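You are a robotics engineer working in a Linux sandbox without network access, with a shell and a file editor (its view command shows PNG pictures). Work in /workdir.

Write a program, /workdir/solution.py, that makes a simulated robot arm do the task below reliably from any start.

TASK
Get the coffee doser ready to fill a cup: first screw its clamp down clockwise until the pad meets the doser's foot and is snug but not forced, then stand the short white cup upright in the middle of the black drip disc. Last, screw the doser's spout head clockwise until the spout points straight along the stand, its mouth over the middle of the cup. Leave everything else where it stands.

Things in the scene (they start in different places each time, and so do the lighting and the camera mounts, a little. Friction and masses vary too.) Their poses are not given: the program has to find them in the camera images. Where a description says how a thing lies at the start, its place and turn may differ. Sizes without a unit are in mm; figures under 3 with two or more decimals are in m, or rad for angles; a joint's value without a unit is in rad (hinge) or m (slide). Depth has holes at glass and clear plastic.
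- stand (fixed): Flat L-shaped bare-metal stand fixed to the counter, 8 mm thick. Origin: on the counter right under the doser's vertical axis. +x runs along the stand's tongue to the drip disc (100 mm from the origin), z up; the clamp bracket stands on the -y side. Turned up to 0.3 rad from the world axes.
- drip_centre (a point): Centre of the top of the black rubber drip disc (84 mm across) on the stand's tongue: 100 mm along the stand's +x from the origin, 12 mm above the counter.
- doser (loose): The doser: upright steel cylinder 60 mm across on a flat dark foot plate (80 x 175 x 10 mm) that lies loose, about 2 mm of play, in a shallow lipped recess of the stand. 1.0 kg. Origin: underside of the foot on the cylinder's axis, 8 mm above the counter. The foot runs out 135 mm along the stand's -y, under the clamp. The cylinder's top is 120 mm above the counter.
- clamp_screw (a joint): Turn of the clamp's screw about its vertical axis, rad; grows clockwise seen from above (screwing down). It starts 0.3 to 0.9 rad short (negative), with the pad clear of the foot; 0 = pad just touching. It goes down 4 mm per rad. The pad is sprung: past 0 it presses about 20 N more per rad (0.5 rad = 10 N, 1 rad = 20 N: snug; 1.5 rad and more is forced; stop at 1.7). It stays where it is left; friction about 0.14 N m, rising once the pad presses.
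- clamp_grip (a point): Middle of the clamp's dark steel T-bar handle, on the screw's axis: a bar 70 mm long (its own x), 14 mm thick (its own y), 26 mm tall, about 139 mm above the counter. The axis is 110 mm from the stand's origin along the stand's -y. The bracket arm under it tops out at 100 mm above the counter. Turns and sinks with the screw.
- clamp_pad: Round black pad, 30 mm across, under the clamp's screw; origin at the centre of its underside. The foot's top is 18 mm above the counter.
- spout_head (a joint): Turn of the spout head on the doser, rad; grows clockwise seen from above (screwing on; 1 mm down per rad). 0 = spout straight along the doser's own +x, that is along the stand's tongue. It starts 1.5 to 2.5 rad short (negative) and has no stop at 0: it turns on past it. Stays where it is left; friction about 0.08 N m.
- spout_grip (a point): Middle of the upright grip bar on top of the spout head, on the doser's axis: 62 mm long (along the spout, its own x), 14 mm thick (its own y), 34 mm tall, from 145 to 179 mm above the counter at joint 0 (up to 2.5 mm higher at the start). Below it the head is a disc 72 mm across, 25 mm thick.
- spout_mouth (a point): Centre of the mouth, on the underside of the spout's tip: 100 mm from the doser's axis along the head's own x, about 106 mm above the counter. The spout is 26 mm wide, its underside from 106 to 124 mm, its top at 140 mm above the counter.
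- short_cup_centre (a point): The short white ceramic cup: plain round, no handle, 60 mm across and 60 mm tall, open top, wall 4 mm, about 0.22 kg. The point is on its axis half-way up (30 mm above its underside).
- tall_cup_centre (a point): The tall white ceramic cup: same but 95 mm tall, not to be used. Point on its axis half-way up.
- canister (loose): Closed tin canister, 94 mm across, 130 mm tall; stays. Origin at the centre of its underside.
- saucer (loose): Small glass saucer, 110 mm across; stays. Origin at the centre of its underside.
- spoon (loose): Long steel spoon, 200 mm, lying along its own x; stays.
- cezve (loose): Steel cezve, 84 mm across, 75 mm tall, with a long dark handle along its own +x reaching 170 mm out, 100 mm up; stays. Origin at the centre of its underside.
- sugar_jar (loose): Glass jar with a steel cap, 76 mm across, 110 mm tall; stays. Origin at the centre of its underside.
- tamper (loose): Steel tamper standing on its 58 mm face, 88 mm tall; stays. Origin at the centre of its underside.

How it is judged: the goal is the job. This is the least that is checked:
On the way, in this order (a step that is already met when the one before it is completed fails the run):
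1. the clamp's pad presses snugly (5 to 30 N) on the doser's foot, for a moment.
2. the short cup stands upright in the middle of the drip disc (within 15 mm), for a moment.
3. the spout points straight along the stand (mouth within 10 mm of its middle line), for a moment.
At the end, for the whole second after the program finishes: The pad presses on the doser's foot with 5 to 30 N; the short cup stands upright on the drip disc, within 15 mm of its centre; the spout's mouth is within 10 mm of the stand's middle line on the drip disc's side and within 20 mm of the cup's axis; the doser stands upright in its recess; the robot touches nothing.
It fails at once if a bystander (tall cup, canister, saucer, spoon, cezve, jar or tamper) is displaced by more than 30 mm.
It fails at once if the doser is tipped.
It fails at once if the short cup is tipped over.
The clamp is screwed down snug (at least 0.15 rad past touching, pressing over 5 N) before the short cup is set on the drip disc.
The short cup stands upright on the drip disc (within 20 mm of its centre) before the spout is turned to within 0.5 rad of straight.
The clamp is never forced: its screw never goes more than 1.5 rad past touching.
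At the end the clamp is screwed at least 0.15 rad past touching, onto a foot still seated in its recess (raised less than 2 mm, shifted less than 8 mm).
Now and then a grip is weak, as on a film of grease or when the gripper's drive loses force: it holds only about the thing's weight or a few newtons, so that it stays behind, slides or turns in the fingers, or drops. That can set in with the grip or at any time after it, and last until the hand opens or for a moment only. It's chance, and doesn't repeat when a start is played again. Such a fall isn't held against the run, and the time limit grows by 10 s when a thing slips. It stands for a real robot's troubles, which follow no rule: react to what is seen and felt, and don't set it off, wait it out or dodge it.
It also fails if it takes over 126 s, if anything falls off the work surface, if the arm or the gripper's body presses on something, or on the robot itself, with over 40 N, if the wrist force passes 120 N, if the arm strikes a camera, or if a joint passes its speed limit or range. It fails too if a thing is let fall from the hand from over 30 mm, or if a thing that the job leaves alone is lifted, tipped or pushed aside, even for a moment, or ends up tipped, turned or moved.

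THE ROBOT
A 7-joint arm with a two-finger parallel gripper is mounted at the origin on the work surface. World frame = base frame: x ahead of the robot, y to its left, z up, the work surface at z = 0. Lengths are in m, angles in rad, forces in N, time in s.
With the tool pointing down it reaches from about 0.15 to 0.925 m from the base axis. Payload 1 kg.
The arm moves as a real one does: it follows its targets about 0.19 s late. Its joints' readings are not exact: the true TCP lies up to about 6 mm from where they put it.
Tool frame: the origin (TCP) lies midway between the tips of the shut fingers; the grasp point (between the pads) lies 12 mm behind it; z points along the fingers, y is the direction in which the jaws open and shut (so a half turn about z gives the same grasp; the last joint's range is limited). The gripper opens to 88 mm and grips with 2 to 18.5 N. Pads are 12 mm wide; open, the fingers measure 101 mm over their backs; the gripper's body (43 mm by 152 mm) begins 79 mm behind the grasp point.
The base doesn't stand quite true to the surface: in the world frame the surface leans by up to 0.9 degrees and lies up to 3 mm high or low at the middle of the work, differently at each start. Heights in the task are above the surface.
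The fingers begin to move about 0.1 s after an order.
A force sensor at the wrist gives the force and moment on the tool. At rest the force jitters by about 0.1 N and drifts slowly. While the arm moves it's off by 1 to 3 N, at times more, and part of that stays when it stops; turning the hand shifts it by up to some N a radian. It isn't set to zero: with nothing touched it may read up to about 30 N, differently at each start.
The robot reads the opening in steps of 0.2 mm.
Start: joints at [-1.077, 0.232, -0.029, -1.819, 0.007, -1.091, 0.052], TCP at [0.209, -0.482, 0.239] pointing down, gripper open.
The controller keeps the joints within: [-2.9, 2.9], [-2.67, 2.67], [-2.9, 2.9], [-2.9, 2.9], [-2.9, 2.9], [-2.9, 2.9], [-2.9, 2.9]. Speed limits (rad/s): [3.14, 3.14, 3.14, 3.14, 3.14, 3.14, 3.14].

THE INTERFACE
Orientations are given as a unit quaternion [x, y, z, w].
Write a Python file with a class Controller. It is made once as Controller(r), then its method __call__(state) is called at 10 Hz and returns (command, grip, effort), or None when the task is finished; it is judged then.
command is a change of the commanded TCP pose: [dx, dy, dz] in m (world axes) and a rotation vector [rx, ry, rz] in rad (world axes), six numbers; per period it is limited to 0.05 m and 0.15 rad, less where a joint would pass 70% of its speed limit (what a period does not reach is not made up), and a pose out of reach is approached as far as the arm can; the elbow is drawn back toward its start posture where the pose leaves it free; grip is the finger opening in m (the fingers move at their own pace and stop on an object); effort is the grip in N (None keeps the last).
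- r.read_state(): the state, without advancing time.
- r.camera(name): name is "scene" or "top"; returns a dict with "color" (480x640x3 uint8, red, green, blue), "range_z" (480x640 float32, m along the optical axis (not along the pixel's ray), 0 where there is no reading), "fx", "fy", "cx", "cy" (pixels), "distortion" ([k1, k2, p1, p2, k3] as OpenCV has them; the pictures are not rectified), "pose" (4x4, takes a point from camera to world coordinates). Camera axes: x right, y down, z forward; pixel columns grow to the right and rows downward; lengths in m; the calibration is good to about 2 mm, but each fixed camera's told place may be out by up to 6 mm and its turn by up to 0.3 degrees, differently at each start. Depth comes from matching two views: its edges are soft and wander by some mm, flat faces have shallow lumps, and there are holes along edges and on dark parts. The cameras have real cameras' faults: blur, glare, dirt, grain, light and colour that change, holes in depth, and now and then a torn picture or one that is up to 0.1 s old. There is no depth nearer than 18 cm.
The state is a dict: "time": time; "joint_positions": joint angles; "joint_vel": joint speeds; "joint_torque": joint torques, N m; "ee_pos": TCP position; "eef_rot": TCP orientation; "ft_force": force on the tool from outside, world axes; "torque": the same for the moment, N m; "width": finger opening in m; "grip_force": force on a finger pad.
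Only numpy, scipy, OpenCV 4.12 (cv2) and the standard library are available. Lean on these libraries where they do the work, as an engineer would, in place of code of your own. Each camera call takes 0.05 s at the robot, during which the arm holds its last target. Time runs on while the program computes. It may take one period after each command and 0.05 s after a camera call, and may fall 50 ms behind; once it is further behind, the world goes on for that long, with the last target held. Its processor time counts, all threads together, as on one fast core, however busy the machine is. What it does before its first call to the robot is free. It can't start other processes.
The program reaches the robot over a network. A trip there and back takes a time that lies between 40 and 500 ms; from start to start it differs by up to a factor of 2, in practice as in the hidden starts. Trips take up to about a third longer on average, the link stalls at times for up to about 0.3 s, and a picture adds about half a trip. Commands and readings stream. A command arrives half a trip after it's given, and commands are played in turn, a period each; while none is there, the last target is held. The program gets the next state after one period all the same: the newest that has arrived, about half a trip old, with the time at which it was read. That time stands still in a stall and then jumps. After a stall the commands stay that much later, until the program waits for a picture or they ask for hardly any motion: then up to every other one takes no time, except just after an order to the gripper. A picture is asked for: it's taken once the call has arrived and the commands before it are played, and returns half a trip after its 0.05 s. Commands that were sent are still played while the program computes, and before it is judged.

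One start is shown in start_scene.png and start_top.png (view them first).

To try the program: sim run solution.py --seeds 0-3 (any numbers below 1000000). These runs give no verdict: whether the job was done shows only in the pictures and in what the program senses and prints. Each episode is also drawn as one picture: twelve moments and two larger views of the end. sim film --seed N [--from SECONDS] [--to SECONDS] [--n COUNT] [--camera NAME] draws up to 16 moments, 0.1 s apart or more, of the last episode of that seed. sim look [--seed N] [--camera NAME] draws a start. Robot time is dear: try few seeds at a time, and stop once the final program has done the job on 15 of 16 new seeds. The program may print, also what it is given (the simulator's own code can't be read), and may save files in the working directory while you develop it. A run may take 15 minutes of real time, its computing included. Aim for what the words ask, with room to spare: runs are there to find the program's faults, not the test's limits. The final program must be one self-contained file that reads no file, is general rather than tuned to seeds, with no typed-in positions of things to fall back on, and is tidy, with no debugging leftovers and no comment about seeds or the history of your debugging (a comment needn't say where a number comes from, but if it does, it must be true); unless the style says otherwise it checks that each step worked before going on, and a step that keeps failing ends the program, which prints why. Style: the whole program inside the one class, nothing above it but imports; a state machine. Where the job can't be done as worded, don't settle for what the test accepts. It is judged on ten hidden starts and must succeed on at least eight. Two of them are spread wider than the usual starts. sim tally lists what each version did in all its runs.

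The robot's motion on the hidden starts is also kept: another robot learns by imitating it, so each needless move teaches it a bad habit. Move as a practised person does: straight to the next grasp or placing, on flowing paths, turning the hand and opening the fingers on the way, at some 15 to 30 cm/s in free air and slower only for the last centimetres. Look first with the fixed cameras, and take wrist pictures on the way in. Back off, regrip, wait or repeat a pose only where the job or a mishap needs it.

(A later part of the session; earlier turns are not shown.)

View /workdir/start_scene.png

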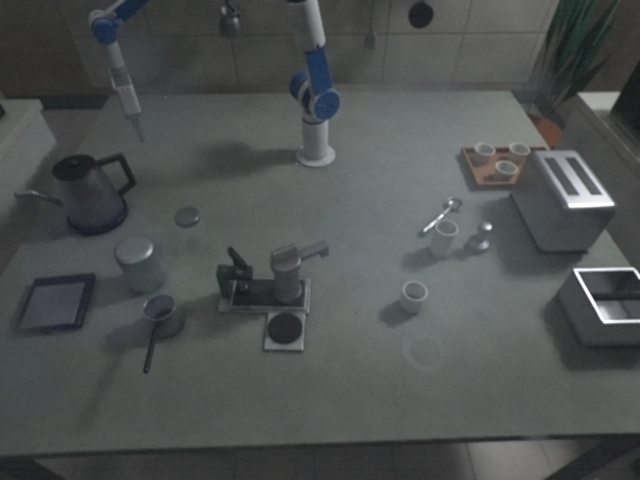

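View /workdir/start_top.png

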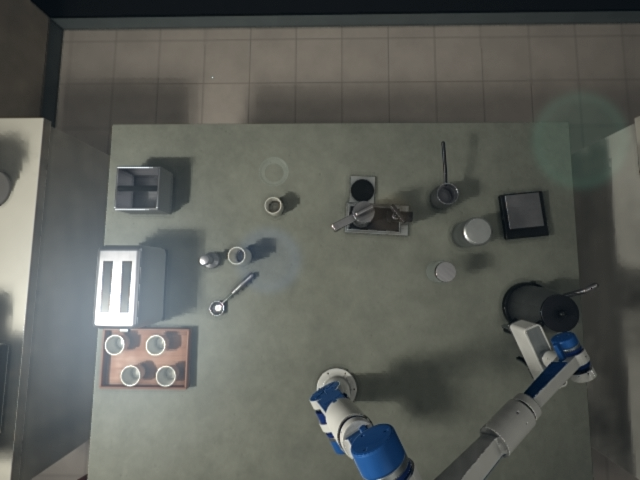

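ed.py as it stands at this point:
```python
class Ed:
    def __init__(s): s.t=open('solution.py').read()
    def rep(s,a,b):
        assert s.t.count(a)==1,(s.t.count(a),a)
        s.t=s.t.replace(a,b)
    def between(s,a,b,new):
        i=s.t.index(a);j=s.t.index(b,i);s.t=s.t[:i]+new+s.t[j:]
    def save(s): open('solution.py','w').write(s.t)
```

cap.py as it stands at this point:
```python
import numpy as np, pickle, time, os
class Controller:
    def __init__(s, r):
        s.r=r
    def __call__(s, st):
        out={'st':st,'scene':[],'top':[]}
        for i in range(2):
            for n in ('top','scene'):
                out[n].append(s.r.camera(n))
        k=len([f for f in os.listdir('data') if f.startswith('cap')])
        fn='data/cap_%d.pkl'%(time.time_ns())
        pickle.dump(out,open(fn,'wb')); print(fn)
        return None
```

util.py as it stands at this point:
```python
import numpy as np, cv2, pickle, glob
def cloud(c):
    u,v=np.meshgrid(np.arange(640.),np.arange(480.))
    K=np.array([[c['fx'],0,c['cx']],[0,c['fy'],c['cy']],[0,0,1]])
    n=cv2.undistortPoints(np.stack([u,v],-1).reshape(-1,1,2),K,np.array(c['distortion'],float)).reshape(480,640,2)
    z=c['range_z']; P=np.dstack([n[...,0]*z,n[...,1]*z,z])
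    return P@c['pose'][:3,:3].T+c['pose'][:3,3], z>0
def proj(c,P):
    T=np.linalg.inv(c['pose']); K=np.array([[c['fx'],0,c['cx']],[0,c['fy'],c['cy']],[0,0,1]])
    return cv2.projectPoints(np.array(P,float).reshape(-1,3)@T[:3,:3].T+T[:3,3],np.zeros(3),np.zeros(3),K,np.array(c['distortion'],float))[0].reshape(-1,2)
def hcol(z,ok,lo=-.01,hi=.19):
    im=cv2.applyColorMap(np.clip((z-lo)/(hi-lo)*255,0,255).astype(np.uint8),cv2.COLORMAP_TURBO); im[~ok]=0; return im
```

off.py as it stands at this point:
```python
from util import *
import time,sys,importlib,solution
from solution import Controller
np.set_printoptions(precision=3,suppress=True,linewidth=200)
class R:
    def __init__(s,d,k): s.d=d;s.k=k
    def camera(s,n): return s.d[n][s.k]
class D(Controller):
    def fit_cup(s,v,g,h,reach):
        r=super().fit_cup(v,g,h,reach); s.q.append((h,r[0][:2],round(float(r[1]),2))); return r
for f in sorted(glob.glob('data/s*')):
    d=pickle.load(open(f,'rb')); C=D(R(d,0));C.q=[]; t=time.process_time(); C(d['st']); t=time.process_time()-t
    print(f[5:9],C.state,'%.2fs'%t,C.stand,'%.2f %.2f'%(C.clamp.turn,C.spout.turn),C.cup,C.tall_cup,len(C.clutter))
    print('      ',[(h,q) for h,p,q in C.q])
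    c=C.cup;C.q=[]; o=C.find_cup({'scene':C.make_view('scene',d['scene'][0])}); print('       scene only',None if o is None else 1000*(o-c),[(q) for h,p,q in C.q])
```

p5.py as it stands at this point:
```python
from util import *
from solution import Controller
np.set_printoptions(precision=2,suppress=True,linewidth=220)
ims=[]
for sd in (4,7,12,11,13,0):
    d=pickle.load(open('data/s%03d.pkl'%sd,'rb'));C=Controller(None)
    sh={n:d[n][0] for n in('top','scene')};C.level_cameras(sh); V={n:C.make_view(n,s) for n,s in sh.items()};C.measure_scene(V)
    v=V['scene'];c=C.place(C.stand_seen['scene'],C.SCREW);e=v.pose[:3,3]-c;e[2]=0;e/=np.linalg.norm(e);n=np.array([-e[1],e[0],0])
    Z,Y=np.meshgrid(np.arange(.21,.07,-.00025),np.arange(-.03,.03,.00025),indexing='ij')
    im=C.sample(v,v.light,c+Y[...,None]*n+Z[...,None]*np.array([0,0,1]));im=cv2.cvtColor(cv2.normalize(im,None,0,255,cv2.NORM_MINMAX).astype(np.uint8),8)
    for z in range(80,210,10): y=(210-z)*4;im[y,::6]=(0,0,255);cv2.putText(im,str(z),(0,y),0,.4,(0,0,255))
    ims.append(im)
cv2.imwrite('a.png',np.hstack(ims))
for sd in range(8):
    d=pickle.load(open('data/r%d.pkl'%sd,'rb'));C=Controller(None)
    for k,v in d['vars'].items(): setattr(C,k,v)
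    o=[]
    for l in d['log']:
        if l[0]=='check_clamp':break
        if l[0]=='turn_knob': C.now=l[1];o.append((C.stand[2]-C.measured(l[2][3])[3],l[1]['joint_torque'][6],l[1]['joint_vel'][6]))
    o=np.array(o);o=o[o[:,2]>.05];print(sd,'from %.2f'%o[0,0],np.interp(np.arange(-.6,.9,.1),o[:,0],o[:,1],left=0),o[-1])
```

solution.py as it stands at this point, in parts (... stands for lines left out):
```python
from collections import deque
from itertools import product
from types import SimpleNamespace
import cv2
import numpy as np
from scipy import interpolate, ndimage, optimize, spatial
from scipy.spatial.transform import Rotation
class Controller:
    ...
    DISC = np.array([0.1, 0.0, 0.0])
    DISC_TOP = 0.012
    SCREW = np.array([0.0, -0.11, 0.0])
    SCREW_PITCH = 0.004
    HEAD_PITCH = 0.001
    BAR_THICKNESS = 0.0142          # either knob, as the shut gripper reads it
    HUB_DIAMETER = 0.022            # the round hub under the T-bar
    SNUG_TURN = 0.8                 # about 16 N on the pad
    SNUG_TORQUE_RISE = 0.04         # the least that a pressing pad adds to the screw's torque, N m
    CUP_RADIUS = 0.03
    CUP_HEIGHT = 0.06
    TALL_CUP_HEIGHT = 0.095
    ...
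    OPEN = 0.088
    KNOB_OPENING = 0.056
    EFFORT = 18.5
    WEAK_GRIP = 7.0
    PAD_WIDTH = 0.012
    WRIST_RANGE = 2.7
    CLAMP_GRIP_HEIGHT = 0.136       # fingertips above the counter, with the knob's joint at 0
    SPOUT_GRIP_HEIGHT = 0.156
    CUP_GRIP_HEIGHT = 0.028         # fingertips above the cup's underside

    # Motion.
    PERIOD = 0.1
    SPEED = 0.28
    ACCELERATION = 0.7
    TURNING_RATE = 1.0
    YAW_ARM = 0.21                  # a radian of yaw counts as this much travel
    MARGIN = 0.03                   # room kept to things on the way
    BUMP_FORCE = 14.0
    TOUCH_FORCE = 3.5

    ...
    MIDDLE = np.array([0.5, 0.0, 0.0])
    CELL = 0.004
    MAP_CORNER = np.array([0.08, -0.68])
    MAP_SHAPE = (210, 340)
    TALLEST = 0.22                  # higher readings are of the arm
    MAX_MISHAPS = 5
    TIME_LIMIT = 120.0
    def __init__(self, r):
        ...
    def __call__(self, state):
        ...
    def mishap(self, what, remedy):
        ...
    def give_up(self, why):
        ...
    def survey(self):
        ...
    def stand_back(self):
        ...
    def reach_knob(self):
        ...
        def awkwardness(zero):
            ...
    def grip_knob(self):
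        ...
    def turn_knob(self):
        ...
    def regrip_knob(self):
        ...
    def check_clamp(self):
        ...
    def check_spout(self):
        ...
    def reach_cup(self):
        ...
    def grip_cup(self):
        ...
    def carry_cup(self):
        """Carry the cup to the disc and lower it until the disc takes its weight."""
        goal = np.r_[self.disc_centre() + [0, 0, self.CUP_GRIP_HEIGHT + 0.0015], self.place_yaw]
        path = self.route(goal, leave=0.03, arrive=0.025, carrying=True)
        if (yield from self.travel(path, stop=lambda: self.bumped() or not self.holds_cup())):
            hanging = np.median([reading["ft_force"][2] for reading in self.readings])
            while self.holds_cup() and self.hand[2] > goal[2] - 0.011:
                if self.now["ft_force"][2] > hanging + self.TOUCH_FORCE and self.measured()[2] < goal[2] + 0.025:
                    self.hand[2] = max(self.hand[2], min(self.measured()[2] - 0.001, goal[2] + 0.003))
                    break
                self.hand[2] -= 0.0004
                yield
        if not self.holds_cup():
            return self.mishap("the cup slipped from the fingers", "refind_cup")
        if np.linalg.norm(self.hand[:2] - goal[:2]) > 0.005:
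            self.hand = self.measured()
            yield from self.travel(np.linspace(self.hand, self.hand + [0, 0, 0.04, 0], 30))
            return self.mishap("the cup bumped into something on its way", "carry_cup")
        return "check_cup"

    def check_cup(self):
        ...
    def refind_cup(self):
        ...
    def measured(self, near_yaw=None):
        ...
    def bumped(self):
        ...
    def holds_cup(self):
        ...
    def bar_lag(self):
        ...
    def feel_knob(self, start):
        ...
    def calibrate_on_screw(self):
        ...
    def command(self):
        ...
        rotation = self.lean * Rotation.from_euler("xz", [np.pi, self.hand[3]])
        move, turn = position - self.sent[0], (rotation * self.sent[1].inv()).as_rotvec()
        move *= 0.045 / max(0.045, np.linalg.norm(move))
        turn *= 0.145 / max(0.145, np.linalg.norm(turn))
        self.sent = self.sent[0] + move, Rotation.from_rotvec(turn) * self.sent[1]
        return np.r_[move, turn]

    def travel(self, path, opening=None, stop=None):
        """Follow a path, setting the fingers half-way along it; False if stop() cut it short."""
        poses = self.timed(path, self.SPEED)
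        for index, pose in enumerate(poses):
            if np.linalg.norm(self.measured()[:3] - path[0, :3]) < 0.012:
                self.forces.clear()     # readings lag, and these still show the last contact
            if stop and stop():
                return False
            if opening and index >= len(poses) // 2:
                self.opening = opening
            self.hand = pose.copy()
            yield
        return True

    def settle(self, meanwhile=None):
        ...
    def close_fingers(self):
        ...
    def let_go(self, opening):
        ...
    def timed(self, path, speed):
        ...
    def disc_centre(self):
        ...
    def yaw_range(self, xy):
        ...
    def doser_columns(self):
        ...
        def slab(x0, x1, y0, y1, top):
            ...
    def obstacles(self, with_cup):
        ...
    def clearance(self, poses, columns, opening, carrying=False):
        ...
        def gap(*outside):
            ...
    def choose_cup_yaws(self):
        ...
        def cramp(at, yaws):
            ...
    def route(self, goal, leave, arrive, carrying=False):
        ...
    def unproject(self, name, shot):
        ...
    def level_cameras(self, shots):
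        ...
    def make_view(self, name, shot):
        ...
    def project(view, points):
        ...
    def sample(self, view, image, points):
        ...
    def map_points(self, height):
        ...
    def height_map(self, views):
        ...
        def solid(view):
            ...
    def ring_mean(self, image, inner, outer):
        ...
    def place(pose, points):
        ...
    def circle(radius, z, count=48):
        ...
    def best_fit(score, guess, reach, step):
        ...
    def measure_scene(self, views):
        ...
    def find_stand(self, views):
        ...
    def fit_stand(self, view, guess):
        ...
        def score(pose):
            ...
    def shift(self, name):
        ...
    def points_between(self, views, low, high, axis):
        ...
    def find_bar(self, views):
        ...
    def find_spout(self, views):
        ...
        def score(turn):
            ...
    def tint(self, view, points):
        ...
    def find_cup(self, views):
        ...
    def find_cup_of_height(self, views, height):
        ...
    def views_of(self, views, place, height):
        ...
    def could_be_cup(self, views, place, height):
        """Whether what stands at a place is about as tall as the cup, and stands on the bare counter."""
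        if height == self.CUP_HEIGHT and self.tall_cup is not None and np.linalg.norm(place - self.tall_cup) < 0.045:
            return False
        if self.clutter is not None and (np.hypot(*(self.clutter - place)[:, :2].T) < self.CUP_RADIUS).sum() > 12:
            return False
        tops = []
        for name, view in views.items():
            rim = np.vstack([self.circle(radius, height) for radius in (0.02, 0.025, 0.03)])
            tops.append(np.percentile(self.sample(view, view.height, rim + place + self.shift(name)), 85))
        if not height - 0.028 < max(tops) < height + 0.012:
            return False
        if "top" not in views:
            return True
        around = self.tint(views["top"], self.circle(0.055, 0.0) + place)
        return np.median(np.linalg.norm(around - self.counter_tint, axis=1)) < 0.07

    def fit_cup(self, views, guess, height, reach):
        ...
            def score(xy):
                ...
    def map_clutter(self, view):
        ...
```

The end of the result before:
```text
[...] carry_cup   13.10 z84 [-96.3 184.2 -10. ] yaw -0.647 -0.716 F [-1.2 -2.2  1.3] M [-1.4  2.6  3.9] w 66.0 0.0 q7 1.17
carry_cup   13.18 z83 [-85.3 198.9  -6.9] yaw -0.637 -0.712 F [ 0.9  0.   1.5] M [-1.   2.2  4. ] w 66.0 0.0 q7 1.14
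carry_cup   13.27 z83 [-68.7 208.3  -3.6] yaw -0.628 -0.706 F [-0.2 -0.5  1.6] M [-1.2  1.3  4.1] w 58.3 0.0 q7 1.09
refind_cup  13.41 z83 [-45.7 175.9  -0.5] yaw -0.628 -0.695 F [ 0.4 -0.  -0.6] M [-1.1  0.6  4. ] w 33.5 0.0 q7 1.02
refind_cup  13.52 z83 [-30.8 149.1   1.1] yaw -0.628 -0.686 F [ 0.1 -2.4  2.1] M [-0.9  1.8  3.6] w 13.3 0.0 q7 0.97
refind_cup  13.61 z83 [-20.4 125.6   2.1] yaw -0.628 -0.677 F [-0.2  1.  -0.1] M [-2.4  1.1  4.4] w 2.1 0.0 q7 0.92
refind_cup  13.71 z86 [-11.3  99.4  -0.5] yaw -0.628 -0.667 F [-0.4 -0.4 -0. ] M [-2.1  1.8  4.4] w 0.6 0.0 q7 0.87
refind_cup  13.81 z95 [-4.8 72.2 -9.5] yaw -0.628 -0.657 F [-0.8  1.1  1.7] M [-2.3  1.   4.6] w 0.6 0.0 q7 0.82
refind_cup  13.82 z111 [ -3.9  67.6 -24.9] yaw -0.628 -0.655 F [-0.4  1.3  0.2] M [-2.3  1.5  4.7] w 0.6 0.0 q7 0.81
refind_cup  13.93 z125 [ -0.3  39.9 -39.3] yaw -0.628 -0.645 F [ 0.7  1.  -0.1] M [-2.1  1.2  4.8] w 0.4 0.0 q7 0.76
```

```bash
cd /workdir; python3 - <<'E'
from ed import Ed
e=Ed()
e.rep('''        if not height - 0.028 < max(tops) < height + 0.012:''','''        if max(tops) < height - 0.028 or min(tops) > height + 0.012:''')
e.rep("    ACCELERATION =","    CARRYING_SPEED = 0.22\n    ACCELERATION =")
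e.rep("def travel(self, path, opening=None, stop=None):","def travel(self, path, opening=None, stop=None, speed=SPEED):")
e.rep("self.timed(path, self.SPEED)","self.timed(path, speed)")
e.rep("leave=0.03, arrive=0.025, carrying=True","leave=0.025, arrive=0.015, carrying=True")
e.rep("self.travel(path, stop=lambda: self.bumped() or not self.holds_cup())","self.travel(path, stop=lambda: self.bumped() or not self.holds_cup(), speed=self.CARRYING_SPEED)")
e.save()
E
sed -i 's/range(2)/range(1)/' cap.py; sim run cap.py --seeds 100-139 > cap.log; python3 - <<'E'
import re,os
t=open('cap.log').read()
for s,f in re.findall(r'seed (\d+):.*?(data/cap_\d+.pkl)',t,re.S): os.rename(f,'data/s%03d.pkl'%int(s))
E
cat > off.py <<'E'
from util import *
from solution import Controller
np.set_printoptions(precision=3,suppress=True,linewidth=200)
class D(Controller):
    def fit_cup(s,v,g,h,reach):
        r=super().fit_cup(v,g,h,reach); s.q.setdefault(h,[]).append(round(float(r[1]),2)); return r
    def fit_stand(s,v,g):
        r=super().fit_stand(v,g);s.sq.append(r[1]);return r
ims=[]
for f in sorted(glob.glob('data/s*')):
    d=pickle.load(open(f,'rb')); C=D(None);C.q={};C.sq=[]
    sh={n:d[n][0] for n in('top','scene')};C.level_cameras(sh);V={n:C.make_view(n,s) for n,s in sh.items()};tr=C.measure_scene(V)
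    if tr: print(f,tr,C.sq,C.q);continue
    q={h:sorted(v)[::-1][:2] for h,v in C.q.items()}
    tint=np.median(np.linalg.norm(C.tint(V['top'],C.circle(.055,0)+C.cup)-C.counter_tint,axis=1));tray=np.median(np.linalg.norm(C.tint(V['top'],C.circle(.055,0)+[.156,.606,0])-C.counter_tint,axis=1))
    o=C.find_cup({'scene':V['scene']})
    print(f[5:9],np.array(C.sq),np.abs(C.stand_seen['top']-C.stand_seen['scene']),'%.2f %.2f'%(C.clamp.turn,C.spout.turn),C.cup[:2],q,'tint %.3f %.3f'%(tint,tray),None if o is None else round(1000*np.linalg.norm(o-C.cup),1))
    v=V['top'];im=cv2.resize(v.shot['color'][130:310,150:450,::-1],None,fx=1.25,fy=1.25);im=np.clip(im*(110/im.mean()),0,255).astype(np.uint8)
    for P,col in((C.circle(.03,.06,14)+C.cup,(0,255,0)),(C.circle(.03,.095,14)+C.tall_cup,(0,0,255)),(C.place(C.stand-[0,0,C.spout.turn],[(x,0,.14) for x in(0,.06,.113)]),(255,0,255)),(C.place(C.stand,[C.DISC+[0,0,.012],C.SCREW+[0,0,.15]]),(0,255,255))):
        for a,b in zip(*C.project(v,P+C.shift('top'))): cv2.circle(im,(int((a-150+.5)*1.25),int((b-130+.5)*1.25)),1,col,-1)
    ims.append(im)
ims=ims[-40:];cv2.imwrite('a.png',np.vstack([np.hstack(ims[i:i+5]) for i in range(0,40,5)]))
E
python3 off.py
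```

View /workdir/a.png

```text
s000 [0.584 0.502] [0.001 0.003 0.002] -0.55 -1.60 [0.538 0.195] {0.095: [0.73, 0.08], 0.06: [0.68, -0.05]} tint 0.021 0.111 1.0
s001 [0.526 0.403] [0.008 0.008 0.012] -0.48 -2.45 [0.551 0.252] {0.095: [0.66, 0.1], 0.06: [0.63, -0.06]} tint 0.003 0.150 0.7
s002 [0.569 0.538] [0.002 0.    0.008] -0.72 -1.88 [0.578 0.259] {0.095: [0.72, 0.05], 0.06: [0.79, -0.22]} tint 0.005 0.203 1.2
s003 [0.602 0.547] [0.    0.001 0.001] -0.51 -2.38 [0.437 0.347] {0.095: [0.76, 0.12], 0.06: [0.68, 0.1]} tint 0.002 0.118 None
s004 [0.592 0.519] [0.006 0.001 0.009] -0.34 -2.01 [0.577 0.276] {0.095: [0.8, 0.04], 0.06: [0.83, 0.06]} tint 0.006 0.144 1.8
s005 [0.563 0.526] [0.004 0.001 0.008] -0.84 -1.53 [0.546 0.398] {0.095: [0.7, 0.04], 0.06: [0.71, -0.01]} tint 0.007 0.103 1.8
s006 [0.583 0.522] [0.005 0.003 0.01 ] -0.46 -2.38 [0.626 0.267] {0.095: [0.73, 0.08], 0.06: [0.82, -0.01]} tint 0.005 0.090 1.3
s007 [0.588 0.501] [0.01  0.002 0.009] -0.45 -2.04 [0.412 0.223] {0.095: [0.81, 0.06], 0.06: [0.72, 0.29]} tint 0.004 0.040 1.1
s008 [0.555 0.485] [0.01  0.005 0.   ] -0.77 -2.02 [0.658 0.25 ] {0.095: [0.77, 0.04], 0.06: [0.88, -0.07]} tint 0.007 0.101 0.8
s009 [0.475 0.466] [0.003 0.004 0.014] -0.84 -2.05 [0.541 0.23 ] {0.095: [0.64, 0.1], 0.06: [0.69, 0.1]} tint 0.005 0.133 0.7
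s010 [0.553 0.503] [0.    0.008 0.009] -0.66 -1.58 [0.557 0.394] {0.095: [0.78, 0.01], 0.06: [0.78, -0.0]} tint 0.002 0.118 2.8
s011 [0.355 0.528] [0.01  0.003 0.006] -0.38 -1.88 [0.541 0.236] {0.095: [0.69, 0.07], 0.06: [0.7, 0.15]} tint 0.009 0.034 0.4
s012 [0.577 0.578] [0.001 0.004 0.   ] -0.39 -1.62 [0.499 0.414] {0.095: [0.55, 0.09], 0.06: [0.59, -0.15]} tint 0.002 0.226 0.7
s013 [0.576 0.518] [0.005 0.    0.002] -0.45 -1.51 [0.524 0.332] {0.095: [0.72, 0.1], 0.06: [0.76, 0.11]} tint 0.015 0.136 1.2
s014 [0.544 0.476] [0.009 0.005 0.011] -0.63 -1.92 [0.667 0.257] {0.095: [0.7, -0.04], 0.06: [0.72, -0.14]} tint 0.004 0.152 2.9
s015 [0.58  0.465] [0.004 0.001 0.013] -0.66 -1.52 [0.481 0.392] {0.095: [0.67, 0.04], 0.06: [0.67, -0.0]} tint 0.002 0.199 3.0
s016 [0.598 0.36 ] [0.009 0.004 0.001] -0.82 -1.66 [0.651 0.265] {0.095: [0.62, -0.01], 0.06: [0.65, 0.23]} tint 0.005 0.060 0.9
s017 [0.535 0.573] [0.008 0.003 0.005] -0.41 -2.50 [0.567 0.306] {0.095: [0.72, 0.06], 0.06: [0.78, 0.19]} tint 0.001 0.032 1.1
s018 [0.516 0.464] [0.002 0.002 0.009] -0.54 -2.38 [0.592 0.342] {0.095: [0.63, 0.02], 0.06: [0.69, 0.02]} tint 0.002 0.164 0.7
s019 [0.575 0.553] [0.002 0.002 0.003] -0.61 -1.61 [0.522 0.226] {0.095: [0.82, 0.14], 0.06: [0.81]} tint 0.004 0.157 1.3
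s100 [0.583 0.485] [0.007 0.009 0.011] -0.58 -2.35 [0.524 0.37 ] {0.095: [0.76, 0.16], 0.06: [0.8, -0.03]} tint 0.005 0.069 1.2
s101 [0.532 0.513] [0.006 0.001 0.008] -0.22 -2.28 [0.673 0.213] {0.095: [0.79, 0.08], 0.06: [0.83, 0.28]} tint 0.001 0.052 0.8
s102 [0.491 0.499] [0.003 0.005 0.005] -0.36 -2.25 [0.675 0.25 ] {0.095: [0.76, 0.18], 0.06: [0.83, 0.17]} tint 0.001 0.074 1.0
s103 [0.576 0.524] [0.002 0.01  0.005] -0.44 -2.05 [0.368 0.28 ] {0.095: [0.81, 0.12], 0.06: [0.68, 0.11]} tint 0.004 0.164 1.7
s104 [0.565 0.52 ] [0.007 0.003 0.008] -0.56 -1.67 [0.625 0.218] {0.095: [0.8, 0.08], 0.06: [0.88, 0.04]} tint 0.005 0.143 0.7
s105 [0.496 0.482] [0.003 0.006 0.001] -0.50 -2.24 [0.564 0.332] {0.095: [0.82, 0.1], 0.06: [0.76, -0.02]} tint 0.004 0.082 2.0
s106 [0.529 0.568] [0.009 0.003 0.005] -0.78 -2.44 [0.564 0.307] {0.095: [0.72, 0.01], 0.06: [0.76, 0.34]} tint 0.006 0.069 2.9
s107 [0.547 0.495] [0.01  0.001 0.005] -0.78 -1.71 [0.53  0.431] {0.095: [0.75, 0.13], 0.06: [0.86, 0.17]} tint 0.003 0.072 1.4
s108 [0.644 0.577] [0.008 0.004 0.004] -0.60 -1.92 [0.646 0.25 ] {0.095: [0.75, 0.01], 0.06: [0.85, 0.35]} tint 0.006 0.044 1.4
s109 [0.562 0.56 ] [0.006 0.011 0.001] -0.55 -1.50 [0.488 0.346] {0.095: [0.81, 0.14], 0.06: [0.74, -0.11]} tint 0.002 0.100 1.3
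s110 [0.61 0.5 ] [0.007 0.001 0.004] -0.82 -2.06 [0.583 0.332] {0.095: [0.76, 0.11], 0.06: [0.83, 0.28]} tint 0.002 0.041 0.3
s111 [0.504 0.563] [0.001 0.005 0.006] -0.82 -2.30 [0.443 0.221] {0.095: [0.81, 0.11], 0.06: [0.75, 0.1]} tint 0.013 0.149 3.6
s112 [0.581 0.469] [0.014 0.004 0.006] -0.68 -1.82 [0.575 0.317] {0.095: [0.8, 0.12], 0.06: [0.84, 0.29]} tint 0.010 0.088 0.5
s113 [0.596 0.548] [0.005 0.    0.002] -0.93 -1.77 [0.565 0.409] {0.095: [0.76, 0.04], 0.06: [0.8, 0.12]} tint 0.003 0.129 2.2
s114 [0.43  0.422] [0.01  0.007 0.012] -0.35 -2.38 [0.509 0.345] {0.095: [0.65, 0.04], 0.06: [0.71, 0.03]} tint 0.010 0.110 0.9
s115 [0.513 0.456] [0.005 0.006 0.007] -0.62 -2.09 [0.485 0.256] {0.095: [0.7, 0.1], 0.06: [0.78, 0.01]} tint 0.030 0.091 1.8
s116 [0.454 0.464] [0.003 0.001 0.006] -0.50 -1.97 [0.664 0.207] {0.095: [0.66, 0.07], 0.06: [0.76, 0.32]} tint 0.004 0.046 1.5
s117 [0.524 0.482] [0.003 0.005 0.006] -0.79 -1.95 [0.375 0.225] {0.095: [0.82, 0.03], 0.06: [0.71, 0.05]} tint 0.008 0.167 2.0
s118 [0.432 0.443] [0.002 0.003 0.003] -0.70 -1.61 [0.516 0.301] {0.095: [0.6, 0.01], 0.06: [0.61, -0.02]} tint 0.010 0.091 1.9
s119 [0.604 0.475] [0.009 0.007 0.008] -0.49 -1.54 [0.504 0.376] {0.095: [0.7, 0.15], 0.06: [0.79, -0.19]} tint 0.005 0.106 1.9
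s120 [0.635 0.555] [0.001 0.001 0.002] -0.30 -1.84 [0.561 0.275] {0.095: [0.75, 0.08], 0.06: [0.79]} tint 0.005 0.137 1.6
s121 [0.556 0.51 ] [0.005 0.006 0.   ] -0.83 -2.45 [0.372 0.401] {0.095: [0.8, 0.11], 0.06: [0.76, -0.04]} tint 0.015 0.084 1.9
s122 [0.597 0.423] [0.003 0.    0.019] -0.28 -1.61 [0.604 0.351] {0.095: [0.8, 0.07], 0.06: [0.86, 0.12]} tint 0.010 0.165 1.2
s123 [0.465 0.269] [0.007 0.001 0.013] -0.45 -1.60 [0.452 0.385] {0.095: [0.78, 0.07], 0.06: [0.64, 0.03]} tint 0.006 0.170 1.2
s124 [0.489 0.512] [0.003 0.007 0.008] -0.61 -2.13 [0.591 0.223] {0.095: [0.73, 0.06], 0.06: [0.77, 0.05]} tint 0.002 0.174 0.9
s125 [0.482 0.539] [0.002 0.002 0.002] -0.78 -2.39 [0.573 0.389] {0.095: [0.76, 0.13], 0.06: [0.81, 0.29]} tint 0.017 0.026 1.1
s126 [0.582 0.501] [0.003 0.004 0.012] -0.54 -2.36 [0.456 0.286] {0.095: [0.79, 0.1], 0.06: [0.75, 0.02]} tint 0.002 0.076 2.9
s127 [0.535 0.469] [0.004 0.004 0.014] -0.56 -2.45 [0.579 0.257] {0.095: [0.69, 0.04], 0.06: [0.73, 0.41]} tint 0.029 0.054 2.5
s128 [0.575 0.352] [0.004 0.003 0.003] -0.59 -2.11 [0.535 0.225] {0.095: [0.77, 0.18], 0.06: [0.79, -0.06]} tint 0.002 0.094 0.6
s129 [0.5   0.524] [0.003 0.007 0.008] -0.37 -2.21 [0.402 0.377] {0.095: [0.79, 0.15], 0.06: [0.75, 0.08]} tint 0.009 0.049 1.0
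s130 [0.566 0.407] [0.004 0.001 0.005] -0.47 -2.52 [0.548 0.312] {0.095: [0.79, 0.07], 0.06: [0.76, -0.0]} tint 0.001 0.113 1.1
s131 [0.559 0.497] [0.006 0.003 0.001] -0.53 -1.64 [0.594 0.248] {0.095: [0.69, 0.06], 0.06: [0.76, 0.0]} tint 0.002 0.212 1.3
s132 [0.546 0.436] [0. 0. 0.] -0.27 -2.18 [0.523 0.264] {0.095: [0.79, 0.14], 0.06: [0.76, 0.1]} tint 0.004 0.115 1.4
s133 [0.498 0.471] [0.005 0.003 0.006] -0.47 -1.90 [0.563 0.398] {0.095: [0.85, 0.04], 0.06: [0.84, 0.0]} tint 0.012 0.174 2.0
s134 [0.556 0.498] [0.002 0.005 0.001] -0.79 -2.13 [0.405 0.425] {0.095: [0.78, 0.09], 0.06: [0.67, 0.01]} tint 0.011 0.161 3.2
s135 [0.536 0.493] [0.01  0.002 0.018] -0.35 -1.90 [0.569 0.302] {0.095: [0.68, 0.03], 0.06: [0.67, 0.06]} tint 0.002 0.143 1.5
s136 [0.578 0.505] [0.004 0.    0.009] -0.64 -1.67 [0.525 0.221] {0.095: [0.8, 0.04], 0.06: [0.84, -0.01]} tint 0.002 0.118 0.9
s137 [0.555 0.461] [0.01  0.003 0.011] -0.88 -1.98 [0.383 0.315] {0.095: [0.69, 0.05], 0.06: [0.62, 0.01]} tint 0.002 0.136 3.3
s138 [0.577 0.499] [0.005 0.001 0.002] -0.80 -1.83 [0.515 0.246] {0.095: [0.8, 0.12], 0.06: [0.77, -0.01]} tint 0.002 0.102 0.7
s139 [0.563 0.513] [0.008 0.005 0.004] -0.46 -1.75 [0.683 0.197] {0.095: [0.77, 0.1], 0.06: [0.83, 0.06]} tint 0.003 0.084 1.4
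```

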